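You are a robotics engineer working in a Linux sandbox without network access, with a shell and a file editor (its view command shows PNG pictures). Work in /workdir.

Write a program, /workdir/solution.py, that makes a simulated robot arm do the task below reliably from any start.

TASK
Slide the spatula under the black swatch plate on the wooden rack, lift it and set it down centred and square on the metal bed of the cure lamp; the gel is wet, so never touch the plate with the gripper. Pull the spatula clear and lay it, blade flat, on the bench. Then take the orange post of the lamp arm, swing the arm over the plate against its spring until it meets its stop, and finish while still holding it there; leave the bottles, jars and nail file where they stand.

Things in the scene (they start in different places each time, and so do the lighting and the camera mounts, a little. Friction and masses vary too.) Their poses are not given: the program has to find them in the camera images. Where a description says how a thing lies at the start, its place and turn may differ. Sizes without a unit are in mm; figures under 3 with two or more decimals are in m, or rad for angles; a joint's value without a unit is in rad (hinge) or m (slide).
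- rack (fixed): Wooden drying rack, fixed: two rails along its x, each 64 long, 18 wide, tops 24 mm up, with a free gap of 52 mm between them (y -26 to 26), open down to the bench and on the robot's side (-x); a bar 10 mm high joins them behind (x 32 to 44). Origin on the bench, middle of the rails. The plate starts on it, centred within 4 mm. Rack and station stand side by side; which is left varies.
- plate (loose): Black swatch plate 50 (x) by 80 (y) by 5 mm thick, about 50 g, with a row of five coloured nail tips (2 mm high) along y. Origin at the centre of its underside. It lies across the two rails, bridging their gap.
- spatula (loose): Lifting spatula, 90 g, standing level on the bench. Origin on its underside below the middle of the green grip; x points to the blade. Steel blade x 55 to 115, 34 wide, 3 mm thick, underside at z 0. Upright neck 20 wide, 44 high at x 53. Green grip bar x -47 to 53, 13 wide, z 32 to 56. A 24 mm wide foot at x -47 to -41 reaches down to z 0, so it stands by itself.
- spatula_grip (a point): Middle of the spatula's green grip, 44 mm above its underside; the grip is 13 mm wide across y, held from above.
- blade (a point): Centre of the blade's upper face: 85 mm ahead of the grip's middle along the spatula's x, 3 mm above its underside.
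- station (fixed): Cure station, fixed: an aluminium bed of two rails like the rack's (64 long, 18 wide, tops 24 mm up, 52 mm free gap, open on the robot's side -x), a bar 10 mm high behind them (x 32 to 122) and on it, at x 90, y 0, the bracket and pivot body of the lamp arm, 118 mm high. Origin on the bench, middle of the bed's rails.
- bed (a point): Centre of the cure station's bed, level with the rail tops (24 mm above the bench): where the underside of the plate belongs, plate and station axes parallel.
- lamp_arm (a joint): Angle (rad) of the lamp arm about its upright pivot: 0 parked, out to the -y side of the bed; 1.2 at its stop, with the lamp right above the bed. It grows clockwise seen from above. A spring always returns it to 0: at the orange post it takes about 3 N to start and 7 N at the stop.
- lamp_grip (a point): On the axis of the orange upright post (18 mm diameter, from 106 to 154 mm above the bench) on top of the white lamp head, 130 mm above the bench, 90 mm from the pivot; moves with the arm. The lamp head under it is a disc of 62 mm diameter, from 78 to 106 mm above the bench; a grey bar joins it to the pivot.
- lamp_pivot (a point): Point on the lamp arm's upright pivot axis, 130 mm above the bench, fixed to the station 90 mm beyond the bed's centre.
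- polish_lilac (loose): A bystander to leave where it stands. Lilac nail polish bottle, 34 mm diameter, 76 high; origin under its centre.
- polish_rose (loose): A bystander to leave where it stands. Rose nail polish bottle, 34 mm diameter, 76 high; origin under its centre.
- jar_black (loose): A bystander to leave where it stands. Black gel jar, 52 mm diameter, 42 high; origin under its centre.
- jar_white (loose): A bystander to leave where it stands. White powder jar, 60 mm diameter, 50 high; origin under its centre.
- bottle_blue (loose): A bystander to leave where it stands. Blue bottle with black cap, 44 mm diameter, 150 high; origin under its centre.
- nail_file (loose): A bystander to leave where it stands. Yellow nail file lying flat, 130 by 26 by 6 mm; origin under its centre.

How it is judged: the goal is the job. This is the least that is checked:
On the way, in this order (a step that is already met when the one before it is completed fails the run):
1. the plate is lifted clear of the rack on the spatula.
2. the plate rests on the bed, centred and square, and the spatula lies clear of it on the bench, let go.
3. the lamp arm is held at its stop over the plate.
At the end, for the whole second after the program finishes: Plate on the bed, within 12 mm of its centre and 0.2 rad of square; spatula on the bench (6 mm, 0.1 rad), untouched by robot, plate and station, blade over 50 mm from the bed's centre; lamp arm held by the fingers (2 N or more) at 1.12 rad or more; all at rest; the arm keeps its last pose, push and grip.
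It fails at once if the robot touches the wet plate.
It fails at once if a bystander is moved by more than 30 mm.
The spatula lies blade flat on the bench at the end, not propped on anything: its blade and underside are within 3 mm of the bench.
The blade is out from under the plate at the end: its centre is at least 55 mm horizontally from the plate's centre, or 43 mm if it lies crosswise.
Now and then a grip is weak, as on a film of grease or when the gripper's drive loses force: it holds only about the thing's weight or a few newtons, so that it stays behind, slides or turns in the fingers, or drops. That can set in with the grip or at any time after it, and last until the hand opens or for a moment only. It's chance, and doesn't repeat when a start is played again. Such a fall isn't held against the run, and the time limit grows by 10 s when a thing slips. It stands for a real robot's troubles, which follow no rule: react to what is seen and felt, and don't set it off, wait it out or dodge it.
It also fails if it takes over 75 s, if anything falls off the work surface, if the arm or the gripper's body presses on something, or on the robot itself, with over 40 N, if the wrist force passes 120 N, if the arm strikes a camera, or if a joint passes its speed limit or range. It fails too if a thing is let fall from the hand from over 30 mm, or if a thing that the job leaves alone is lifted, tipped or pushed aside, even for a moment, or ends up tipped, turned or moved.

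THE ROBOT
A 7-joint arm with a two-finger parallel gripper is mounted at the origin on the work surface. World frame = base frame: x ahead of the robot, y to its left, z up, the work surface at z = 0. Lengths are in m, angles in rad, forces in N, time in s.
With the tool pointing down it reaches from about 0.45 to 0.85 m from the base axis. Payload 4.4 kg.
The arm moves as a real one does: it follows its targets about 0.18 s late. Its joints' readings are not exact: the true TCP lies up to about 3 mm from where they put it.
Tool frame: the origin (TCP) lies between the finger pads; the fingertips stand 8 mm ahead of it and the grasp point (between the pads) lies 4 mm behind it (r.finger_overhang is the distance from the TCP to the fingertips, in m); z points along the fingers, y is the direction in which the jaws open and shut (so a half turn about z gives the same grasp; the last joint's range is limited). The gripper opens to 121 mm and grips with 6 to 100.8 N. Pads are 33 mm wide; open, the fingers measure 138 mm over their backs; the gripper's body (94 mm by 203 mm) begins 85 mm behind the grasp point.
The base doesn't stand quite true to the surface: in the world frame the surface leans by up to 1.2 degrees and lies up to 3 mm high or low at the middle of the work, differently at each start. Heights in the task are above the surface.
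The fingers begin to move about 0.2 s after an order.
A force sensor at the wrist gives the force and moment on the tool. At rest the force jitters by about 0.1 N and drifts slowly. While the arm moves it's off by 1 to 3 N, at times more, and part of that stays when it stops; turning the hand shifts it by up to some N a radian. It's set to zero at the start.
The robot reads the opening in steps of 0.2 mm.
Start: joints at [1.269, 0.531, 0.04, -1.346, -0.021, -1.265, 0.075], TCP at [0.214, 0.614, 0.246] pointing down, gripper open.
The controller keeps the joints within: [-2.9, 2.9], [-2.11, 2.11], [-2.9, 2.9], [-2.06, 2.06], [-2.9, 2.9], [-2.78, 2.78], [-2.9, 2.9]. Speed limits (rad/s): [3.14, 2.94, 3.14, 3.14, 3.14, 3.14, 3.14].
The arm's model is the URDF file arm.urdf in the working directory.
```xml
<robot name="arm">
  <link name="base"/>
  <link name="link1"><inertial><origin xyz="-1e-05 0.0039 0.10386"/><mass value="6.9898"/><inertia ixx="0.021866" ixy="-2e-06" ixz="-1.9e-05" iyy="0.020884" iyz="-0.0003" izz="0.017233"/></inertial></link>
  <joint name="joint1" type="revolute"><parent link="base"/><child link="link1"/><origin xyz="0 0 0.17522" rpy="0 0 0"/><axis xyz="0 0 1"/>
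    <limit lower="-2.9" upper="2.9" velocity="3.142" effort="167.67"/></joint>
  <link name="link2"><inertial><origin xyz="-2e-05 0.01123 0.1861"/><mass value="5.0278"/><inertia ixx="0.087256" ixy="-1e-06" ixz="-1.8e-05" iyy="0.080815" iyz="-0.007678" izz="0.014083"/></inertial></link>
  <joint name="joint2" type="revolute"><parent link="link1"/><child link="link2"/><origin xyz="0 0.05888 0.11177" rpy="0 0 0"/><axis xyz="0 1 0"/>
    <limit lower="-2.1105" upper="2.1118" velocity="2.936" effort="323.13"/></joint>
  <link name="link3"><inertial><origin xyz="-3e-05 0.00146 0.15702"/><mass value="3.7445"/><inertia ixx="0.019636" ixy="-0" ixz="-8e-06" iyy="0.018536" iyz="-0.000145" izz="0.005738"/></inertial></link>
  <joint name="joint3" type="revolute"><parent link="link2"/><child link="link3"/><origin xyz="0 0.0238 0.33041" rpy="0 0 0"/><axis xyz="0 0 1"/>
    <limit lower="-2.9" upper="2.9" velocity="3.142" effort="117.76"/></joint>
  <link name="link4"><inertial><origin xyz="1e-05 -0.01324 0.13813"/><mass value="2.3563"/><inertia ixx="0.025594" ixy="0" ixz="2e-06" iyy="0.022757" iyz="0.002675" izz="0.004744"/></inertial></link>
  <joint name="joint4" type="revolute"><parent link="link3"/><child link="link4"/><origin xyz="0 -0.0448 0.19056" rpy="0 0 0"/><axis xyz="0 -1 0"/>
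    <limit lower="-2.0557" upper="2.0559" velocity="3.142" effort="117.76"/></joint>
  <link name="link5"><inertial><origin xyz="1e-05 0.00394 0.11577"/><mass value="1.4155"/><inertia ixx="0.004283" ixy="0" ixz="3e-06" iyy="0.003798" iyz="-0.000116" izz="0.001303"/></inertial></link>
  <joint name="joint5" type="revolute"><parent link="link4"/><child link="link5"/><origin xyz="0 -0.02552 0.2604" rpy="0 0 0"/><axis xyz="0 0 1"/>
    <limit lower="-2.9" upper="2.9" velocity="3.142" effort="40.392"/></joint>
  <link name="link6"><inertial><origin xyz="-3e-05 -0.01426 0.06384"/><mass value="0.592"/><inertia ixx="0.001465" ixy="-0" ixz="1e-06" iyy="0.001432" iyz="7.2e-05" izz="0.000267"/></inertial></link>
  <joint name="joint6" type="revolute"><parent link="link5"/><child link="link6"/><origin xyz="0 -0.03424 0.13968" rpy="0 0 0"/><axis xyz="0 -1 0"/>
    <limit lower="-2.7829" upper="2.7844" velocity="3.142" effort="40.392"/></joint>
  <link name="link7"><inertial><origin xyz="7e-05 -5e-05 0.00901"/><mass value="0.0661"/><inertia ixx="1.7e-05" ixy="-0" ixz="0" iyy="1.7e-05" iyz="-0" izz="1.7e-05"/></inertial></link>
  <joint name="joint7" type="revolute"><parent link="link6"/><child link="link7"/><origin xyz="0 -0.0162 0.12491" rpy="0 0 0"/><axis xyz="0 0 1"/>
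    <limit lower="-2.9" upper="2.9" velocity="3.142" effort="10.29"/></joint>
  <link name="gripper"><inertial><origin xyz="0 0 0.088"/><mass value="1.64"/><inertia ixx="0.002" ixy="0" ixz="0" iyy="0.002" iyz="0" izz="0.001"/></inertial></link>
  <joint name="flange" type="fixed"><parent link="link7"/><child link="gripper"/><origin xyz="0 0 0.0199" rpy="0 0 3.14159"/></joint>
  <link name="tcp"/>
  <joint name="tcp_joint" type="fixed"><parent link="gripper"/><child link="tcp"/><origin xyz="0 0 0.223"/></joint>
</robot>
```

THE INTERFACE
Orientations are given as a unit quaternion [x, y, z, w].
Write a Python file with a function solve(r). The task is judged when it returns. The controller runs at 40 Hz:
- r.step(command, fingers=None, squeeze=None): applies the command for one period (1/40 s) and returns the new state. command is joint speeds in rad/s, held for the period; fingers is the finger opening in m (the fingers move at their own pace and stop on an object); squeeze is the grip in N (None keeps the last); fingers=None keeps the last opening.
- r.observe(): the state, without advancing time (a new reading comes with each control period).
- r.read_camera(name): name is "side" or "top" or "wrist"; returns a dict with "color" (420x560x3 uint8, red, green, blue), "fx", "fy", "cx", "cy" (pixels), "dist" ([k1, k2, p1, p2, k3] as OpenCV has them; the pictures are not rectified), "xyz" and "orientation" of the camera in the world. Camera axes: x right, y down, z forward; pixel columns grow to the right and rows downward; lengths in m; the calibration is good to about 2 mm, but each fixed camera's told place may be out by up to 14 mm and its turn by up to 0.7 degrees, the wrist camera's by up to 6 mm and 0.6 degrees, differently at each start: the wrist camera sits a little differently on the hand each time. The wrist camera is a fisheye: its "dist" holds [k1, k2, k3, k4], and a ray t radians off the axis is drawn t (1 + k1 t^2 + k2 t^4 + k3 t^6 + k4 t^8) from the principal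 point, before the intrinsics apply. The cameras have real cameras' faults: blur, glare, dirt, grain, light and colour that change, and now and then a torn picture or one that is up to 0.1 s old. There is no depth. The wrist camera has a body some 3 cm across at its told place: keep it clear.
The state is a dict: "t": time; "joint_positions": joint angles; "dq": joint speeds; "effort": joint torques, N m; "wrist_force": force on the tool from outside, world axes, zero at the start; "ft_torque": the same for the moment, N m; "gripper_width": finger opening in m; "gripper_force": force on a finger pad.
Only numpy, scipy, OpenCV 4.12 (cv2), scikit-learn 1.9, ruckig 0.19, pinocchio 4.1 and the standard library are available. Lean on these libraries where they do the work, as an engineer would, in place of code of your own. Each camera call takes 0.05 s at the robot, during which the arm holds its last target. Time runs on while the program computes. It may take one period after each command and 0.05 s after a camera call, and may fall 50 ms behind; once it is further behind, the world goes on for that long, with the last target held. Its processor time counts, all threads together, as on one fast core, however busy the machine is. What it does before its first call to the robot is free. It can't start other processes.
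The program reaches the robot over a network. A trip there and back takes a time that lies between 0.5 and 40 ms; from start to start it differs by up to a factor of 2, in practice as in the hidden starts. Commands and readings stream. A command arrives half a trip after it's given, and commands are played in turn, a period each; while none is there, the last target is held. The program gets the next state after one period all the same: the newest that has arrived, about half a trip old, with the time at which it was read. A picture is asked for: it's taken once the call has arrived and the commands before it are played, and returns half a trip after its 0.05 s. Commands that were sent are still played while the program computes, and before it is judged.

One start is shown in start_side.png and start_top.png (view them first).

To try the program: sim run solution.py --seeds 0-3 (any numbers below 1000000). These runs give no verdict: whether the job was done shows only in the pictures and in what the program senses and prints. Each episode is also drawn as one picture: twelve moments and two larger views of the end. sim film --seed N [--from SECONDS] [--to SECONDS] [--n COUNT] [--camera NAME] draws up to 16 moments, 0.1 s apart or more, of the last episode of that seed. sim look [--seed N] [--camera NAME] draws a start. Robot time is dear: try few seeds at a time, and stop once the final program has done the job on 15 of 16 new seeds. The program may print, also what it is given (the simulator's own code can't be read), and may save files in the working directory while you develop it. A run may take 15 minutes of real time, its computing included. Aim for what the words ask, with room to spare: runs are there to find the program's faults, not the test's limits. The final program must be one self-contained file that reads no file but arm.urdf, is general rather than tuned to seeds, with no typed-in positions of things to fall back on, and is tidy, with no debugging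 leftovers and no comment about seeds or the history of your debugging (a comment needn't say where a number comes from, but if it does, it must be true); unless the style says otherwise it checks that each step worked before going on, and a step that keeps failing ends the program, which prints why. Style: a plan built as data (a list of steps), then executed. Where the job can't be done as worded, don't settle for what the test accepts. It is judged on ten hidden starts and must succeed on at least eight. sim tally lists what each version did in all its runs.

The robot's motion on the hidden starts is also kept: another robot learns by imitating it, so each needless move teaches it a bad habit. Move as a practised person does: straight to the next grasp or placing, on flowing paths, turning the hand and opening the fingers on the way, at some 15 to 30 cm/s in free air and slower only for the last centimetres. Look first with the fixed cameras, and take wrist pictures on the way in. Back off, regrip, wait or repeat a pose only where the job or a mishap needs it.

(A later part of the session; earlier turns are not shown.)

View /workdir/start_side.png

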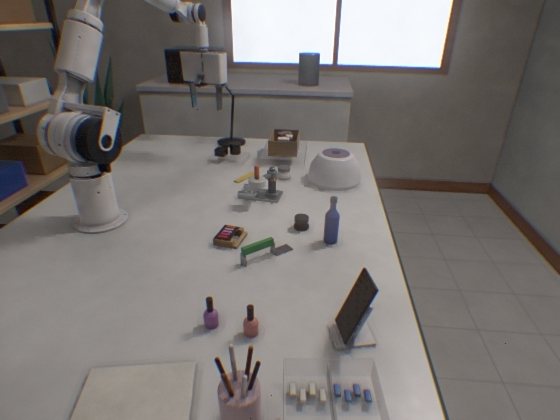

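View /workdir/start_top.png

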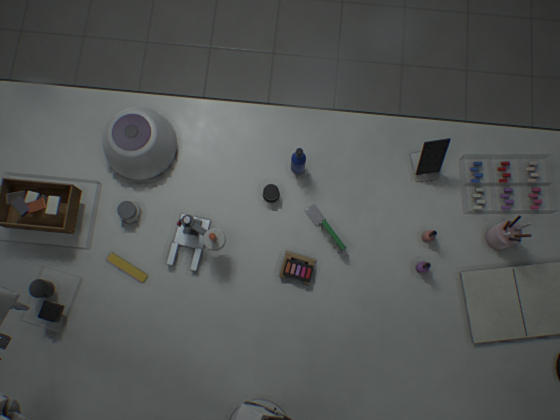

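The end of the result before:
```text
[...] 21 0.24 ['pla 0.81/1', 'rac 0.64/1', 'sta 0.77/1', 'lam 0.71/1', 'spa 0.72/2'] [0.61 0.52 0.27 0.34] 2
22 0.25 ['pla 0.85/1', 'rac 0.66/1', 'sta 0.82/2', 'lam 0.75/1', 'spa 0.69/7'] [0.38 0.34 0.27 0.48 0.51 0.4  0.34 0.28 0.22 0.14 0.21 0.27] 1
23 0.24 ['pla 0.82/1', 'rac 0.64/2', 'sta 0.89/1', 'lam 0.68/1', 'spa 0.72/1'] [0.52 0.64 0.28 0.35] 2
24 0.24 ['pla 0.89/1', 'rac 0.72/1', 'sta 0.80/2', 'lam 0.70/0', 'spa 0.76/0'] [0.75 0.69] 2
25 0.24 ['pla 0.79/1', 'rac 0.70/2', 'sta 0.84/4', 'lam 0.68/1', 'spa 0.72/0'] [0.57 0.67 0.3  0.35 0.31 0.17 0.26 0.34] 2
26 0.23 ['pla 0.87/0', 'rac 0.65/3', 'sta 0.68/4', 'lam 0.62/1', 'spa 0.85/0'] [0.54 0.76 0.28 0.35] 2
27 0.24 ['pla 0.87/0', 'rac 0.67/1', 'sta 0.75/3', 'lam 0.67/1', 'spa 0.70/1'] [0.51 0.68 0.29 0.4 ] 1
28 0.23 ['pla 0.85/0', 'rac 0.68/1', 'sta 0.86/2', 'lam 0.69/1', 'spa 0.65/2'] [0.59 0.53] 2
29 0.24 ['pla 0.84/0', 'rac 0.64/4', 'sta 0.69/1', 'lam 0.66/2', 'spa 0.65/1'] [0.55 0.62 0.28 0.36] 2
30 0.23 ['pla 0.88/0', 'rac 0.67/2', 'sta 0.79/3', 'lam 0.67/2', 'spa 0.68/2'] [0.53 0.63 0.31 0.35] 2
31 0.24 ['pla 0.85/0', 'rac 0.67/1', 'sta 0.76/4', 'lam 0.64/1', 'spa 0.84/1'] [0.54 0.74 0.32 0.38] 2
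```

View /workdir/m0.png

View /workdir/m1.png

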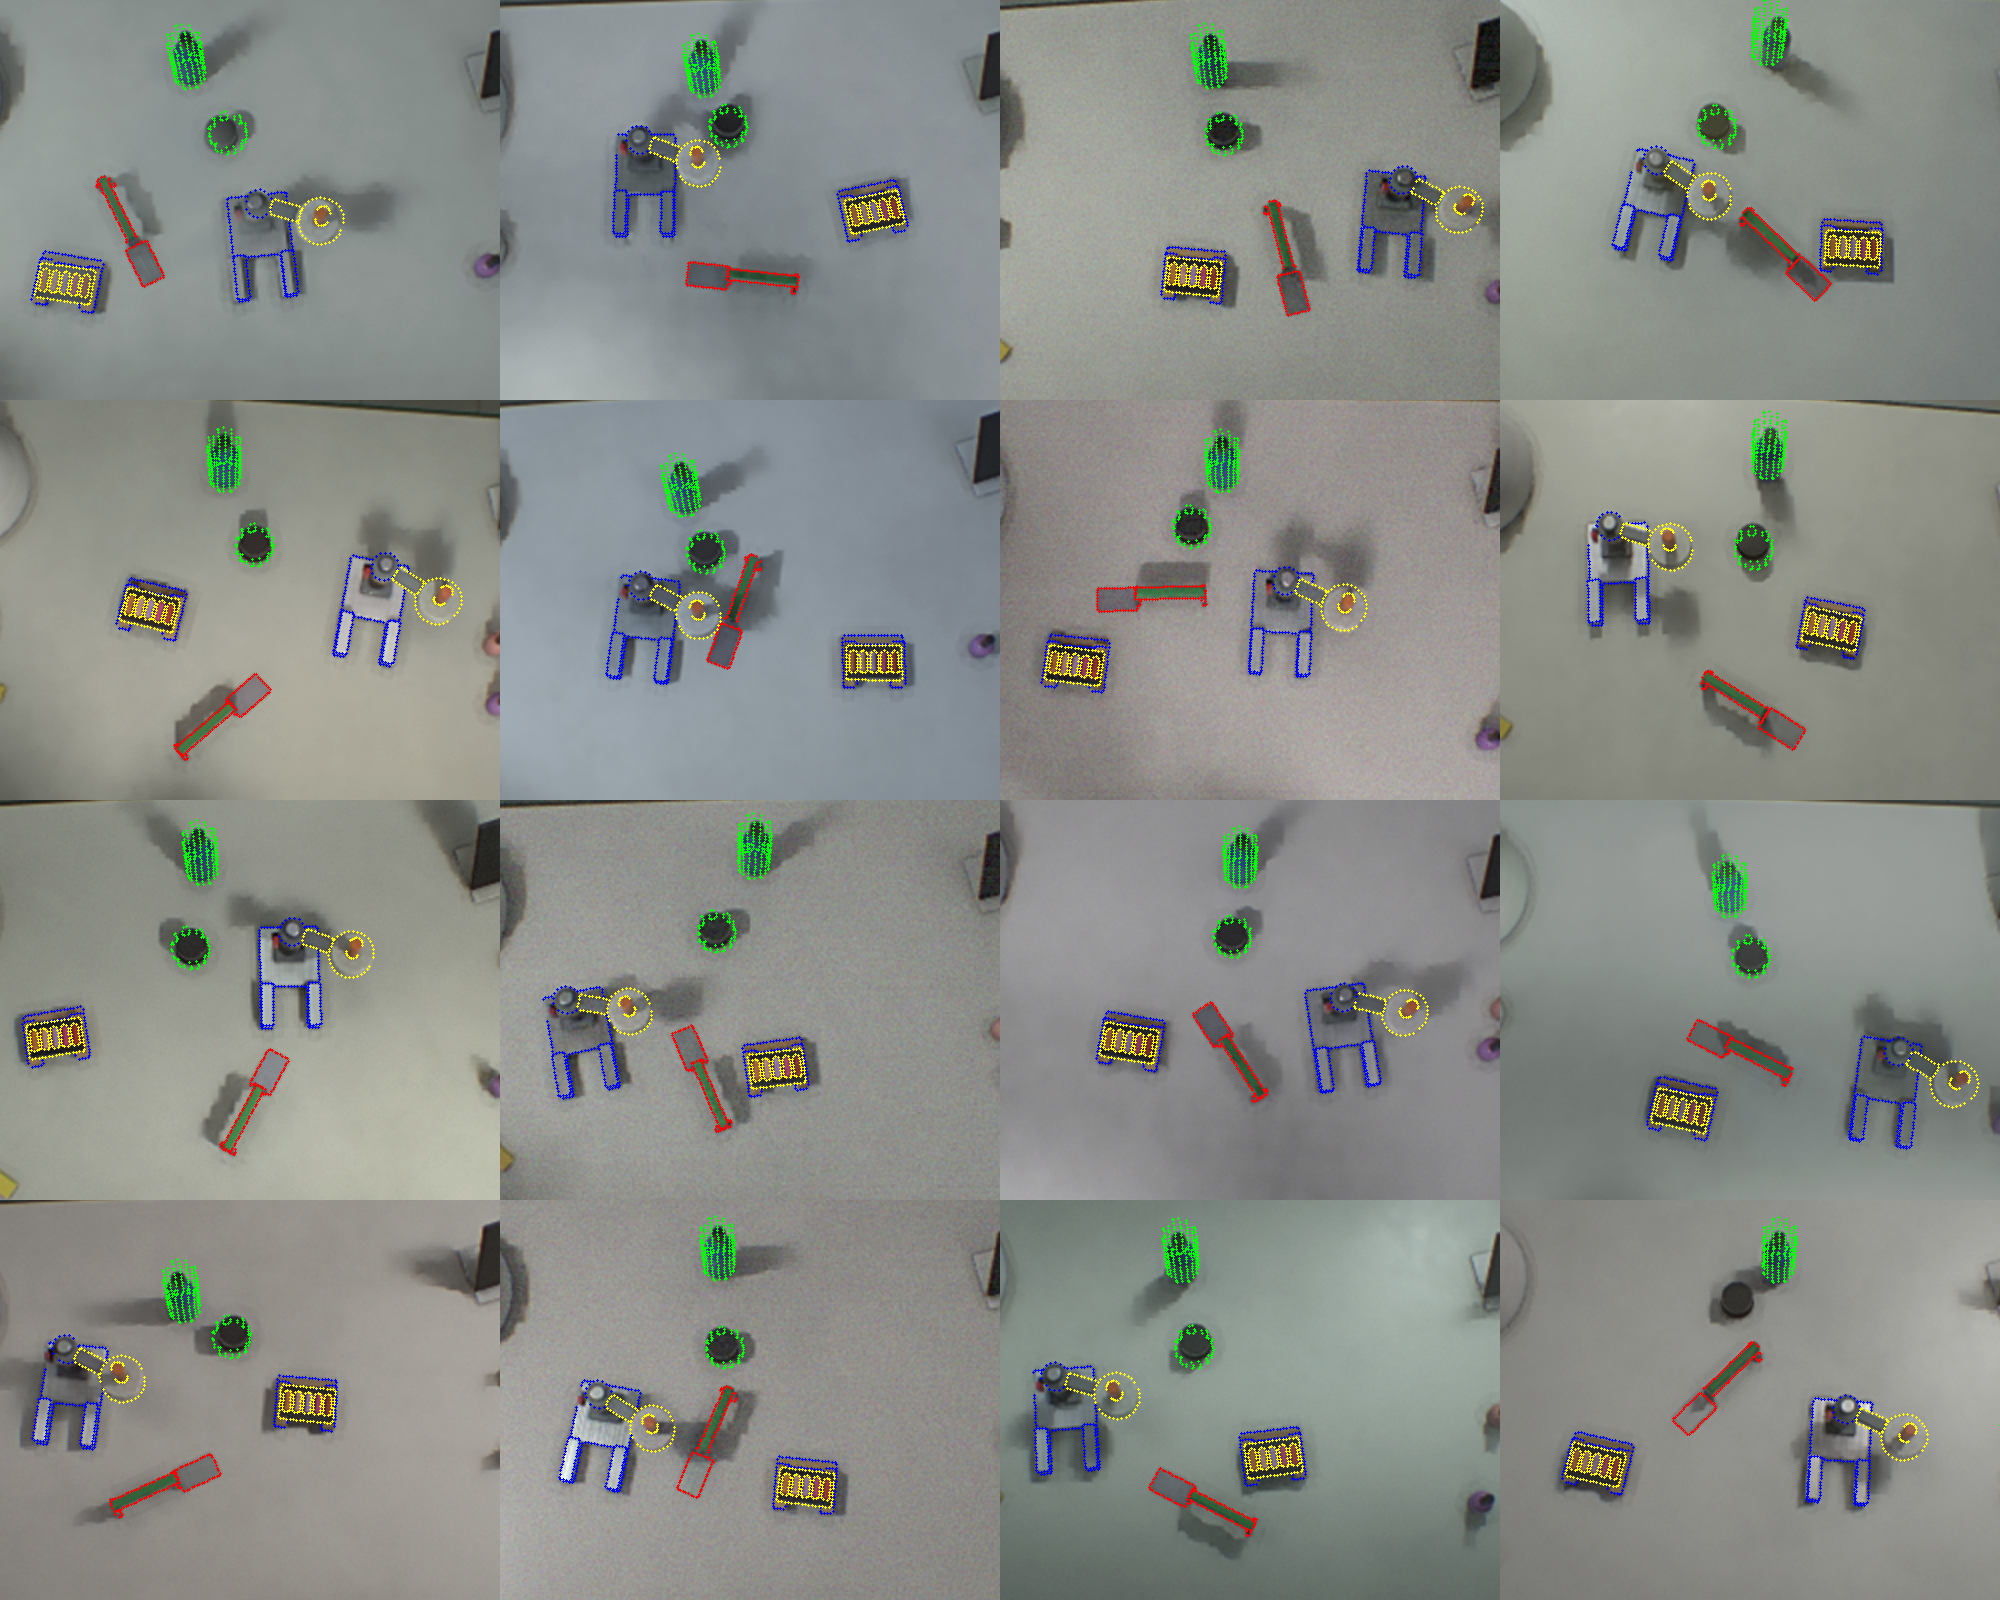

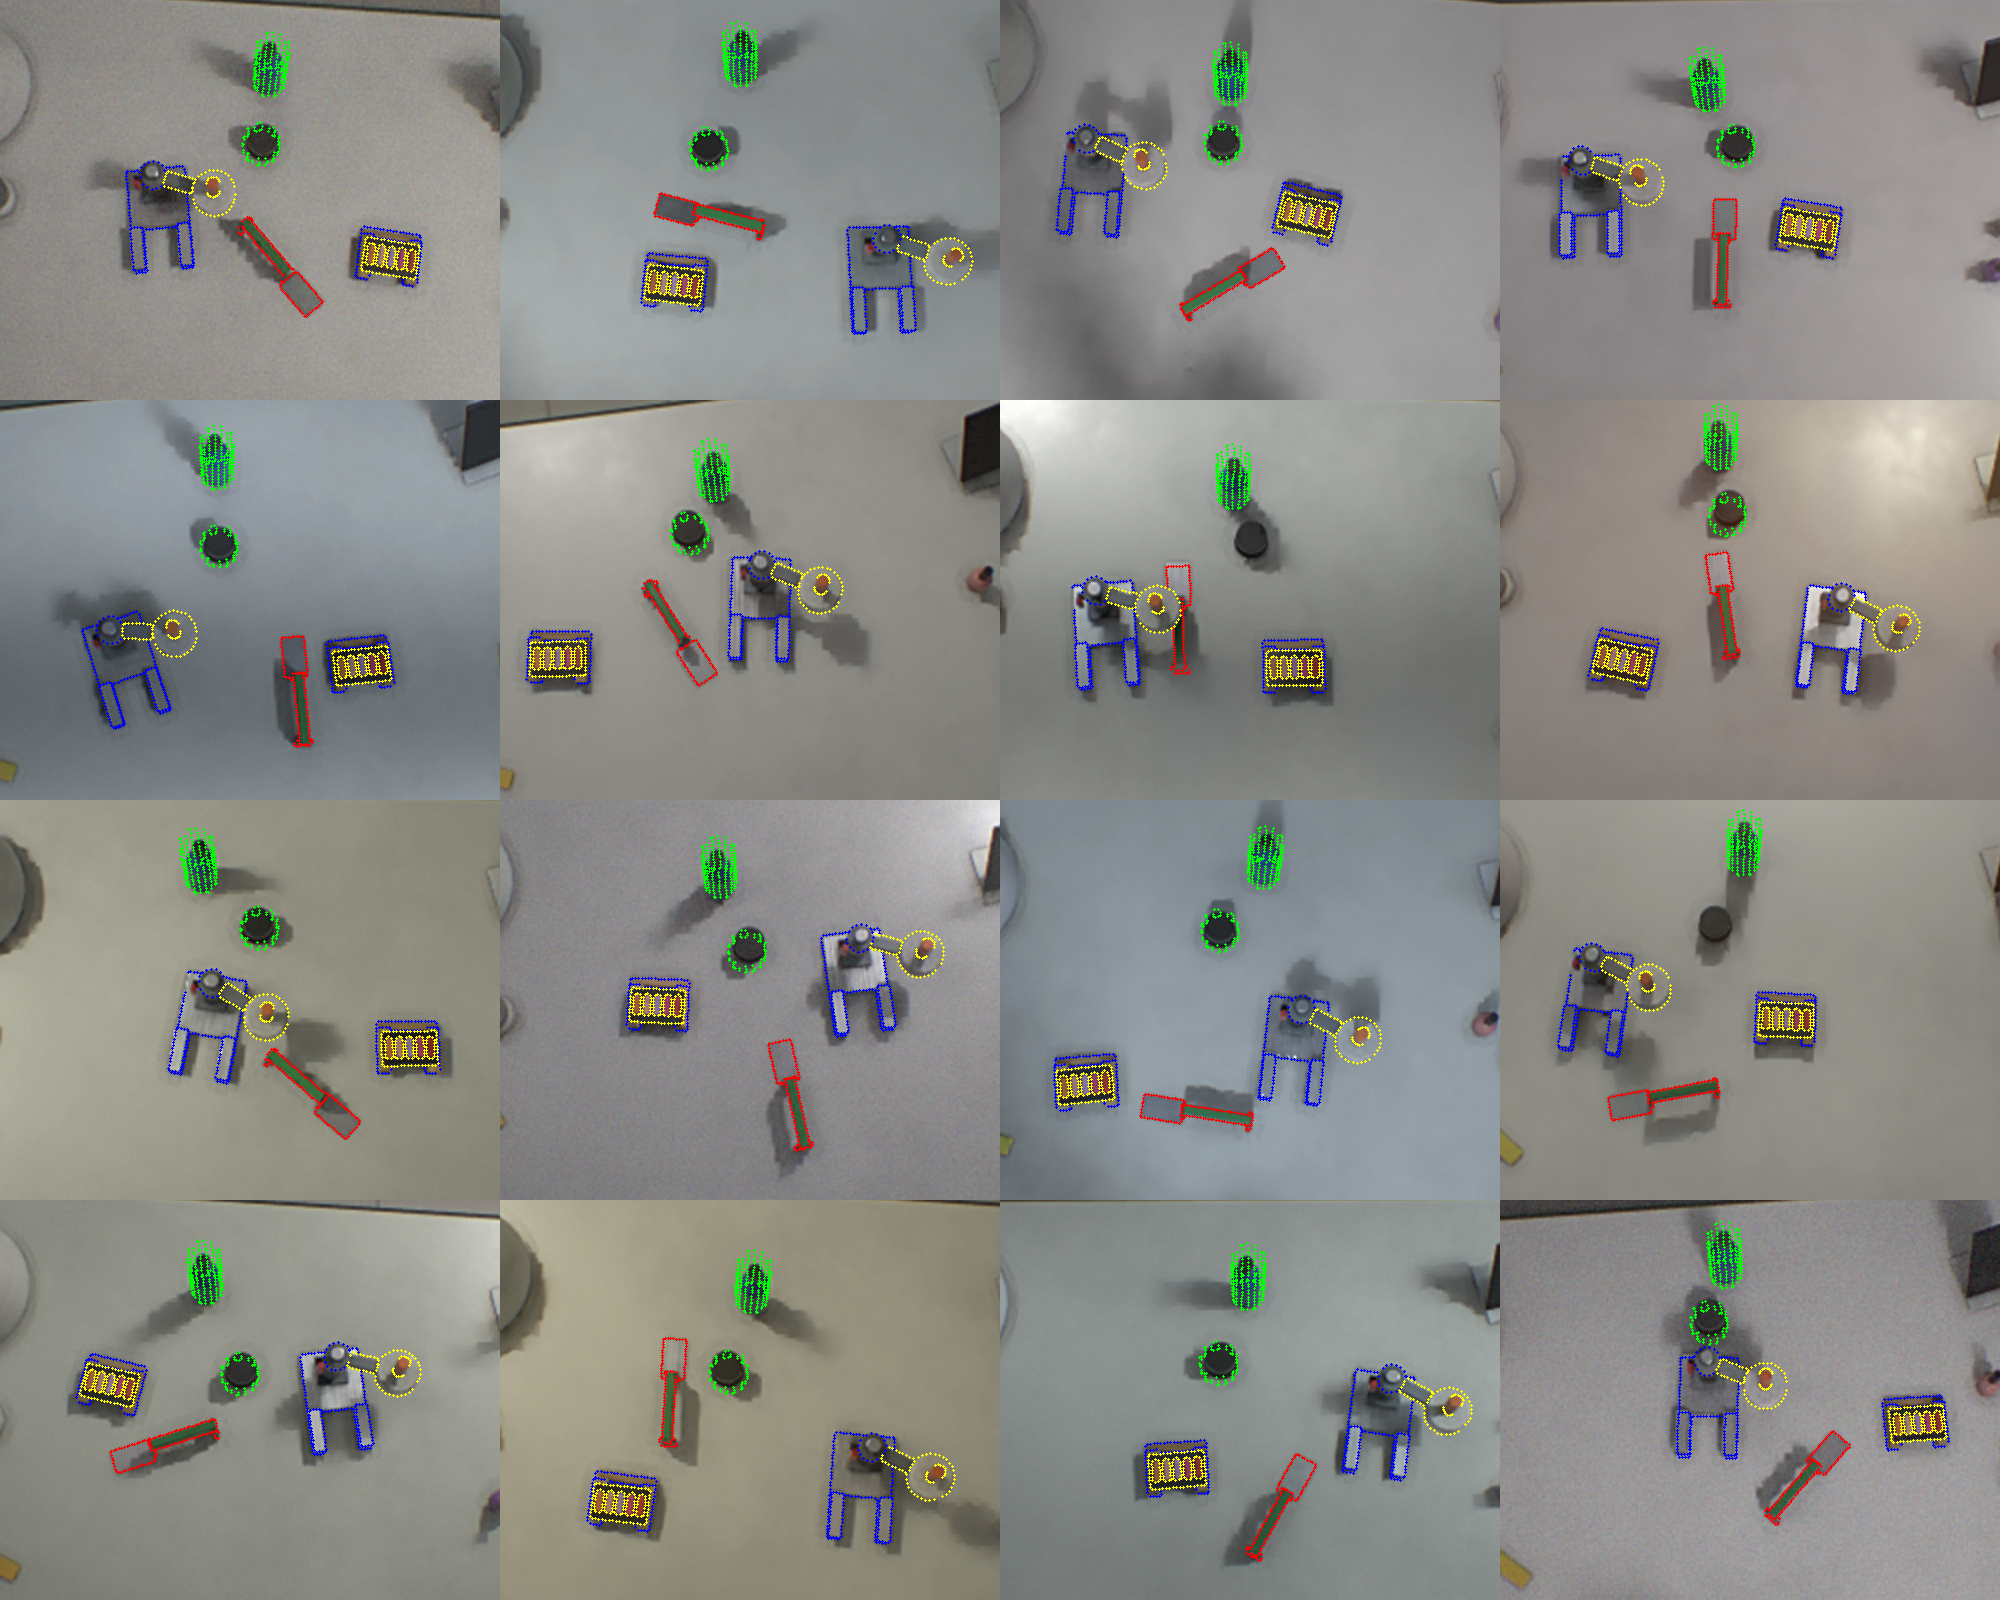

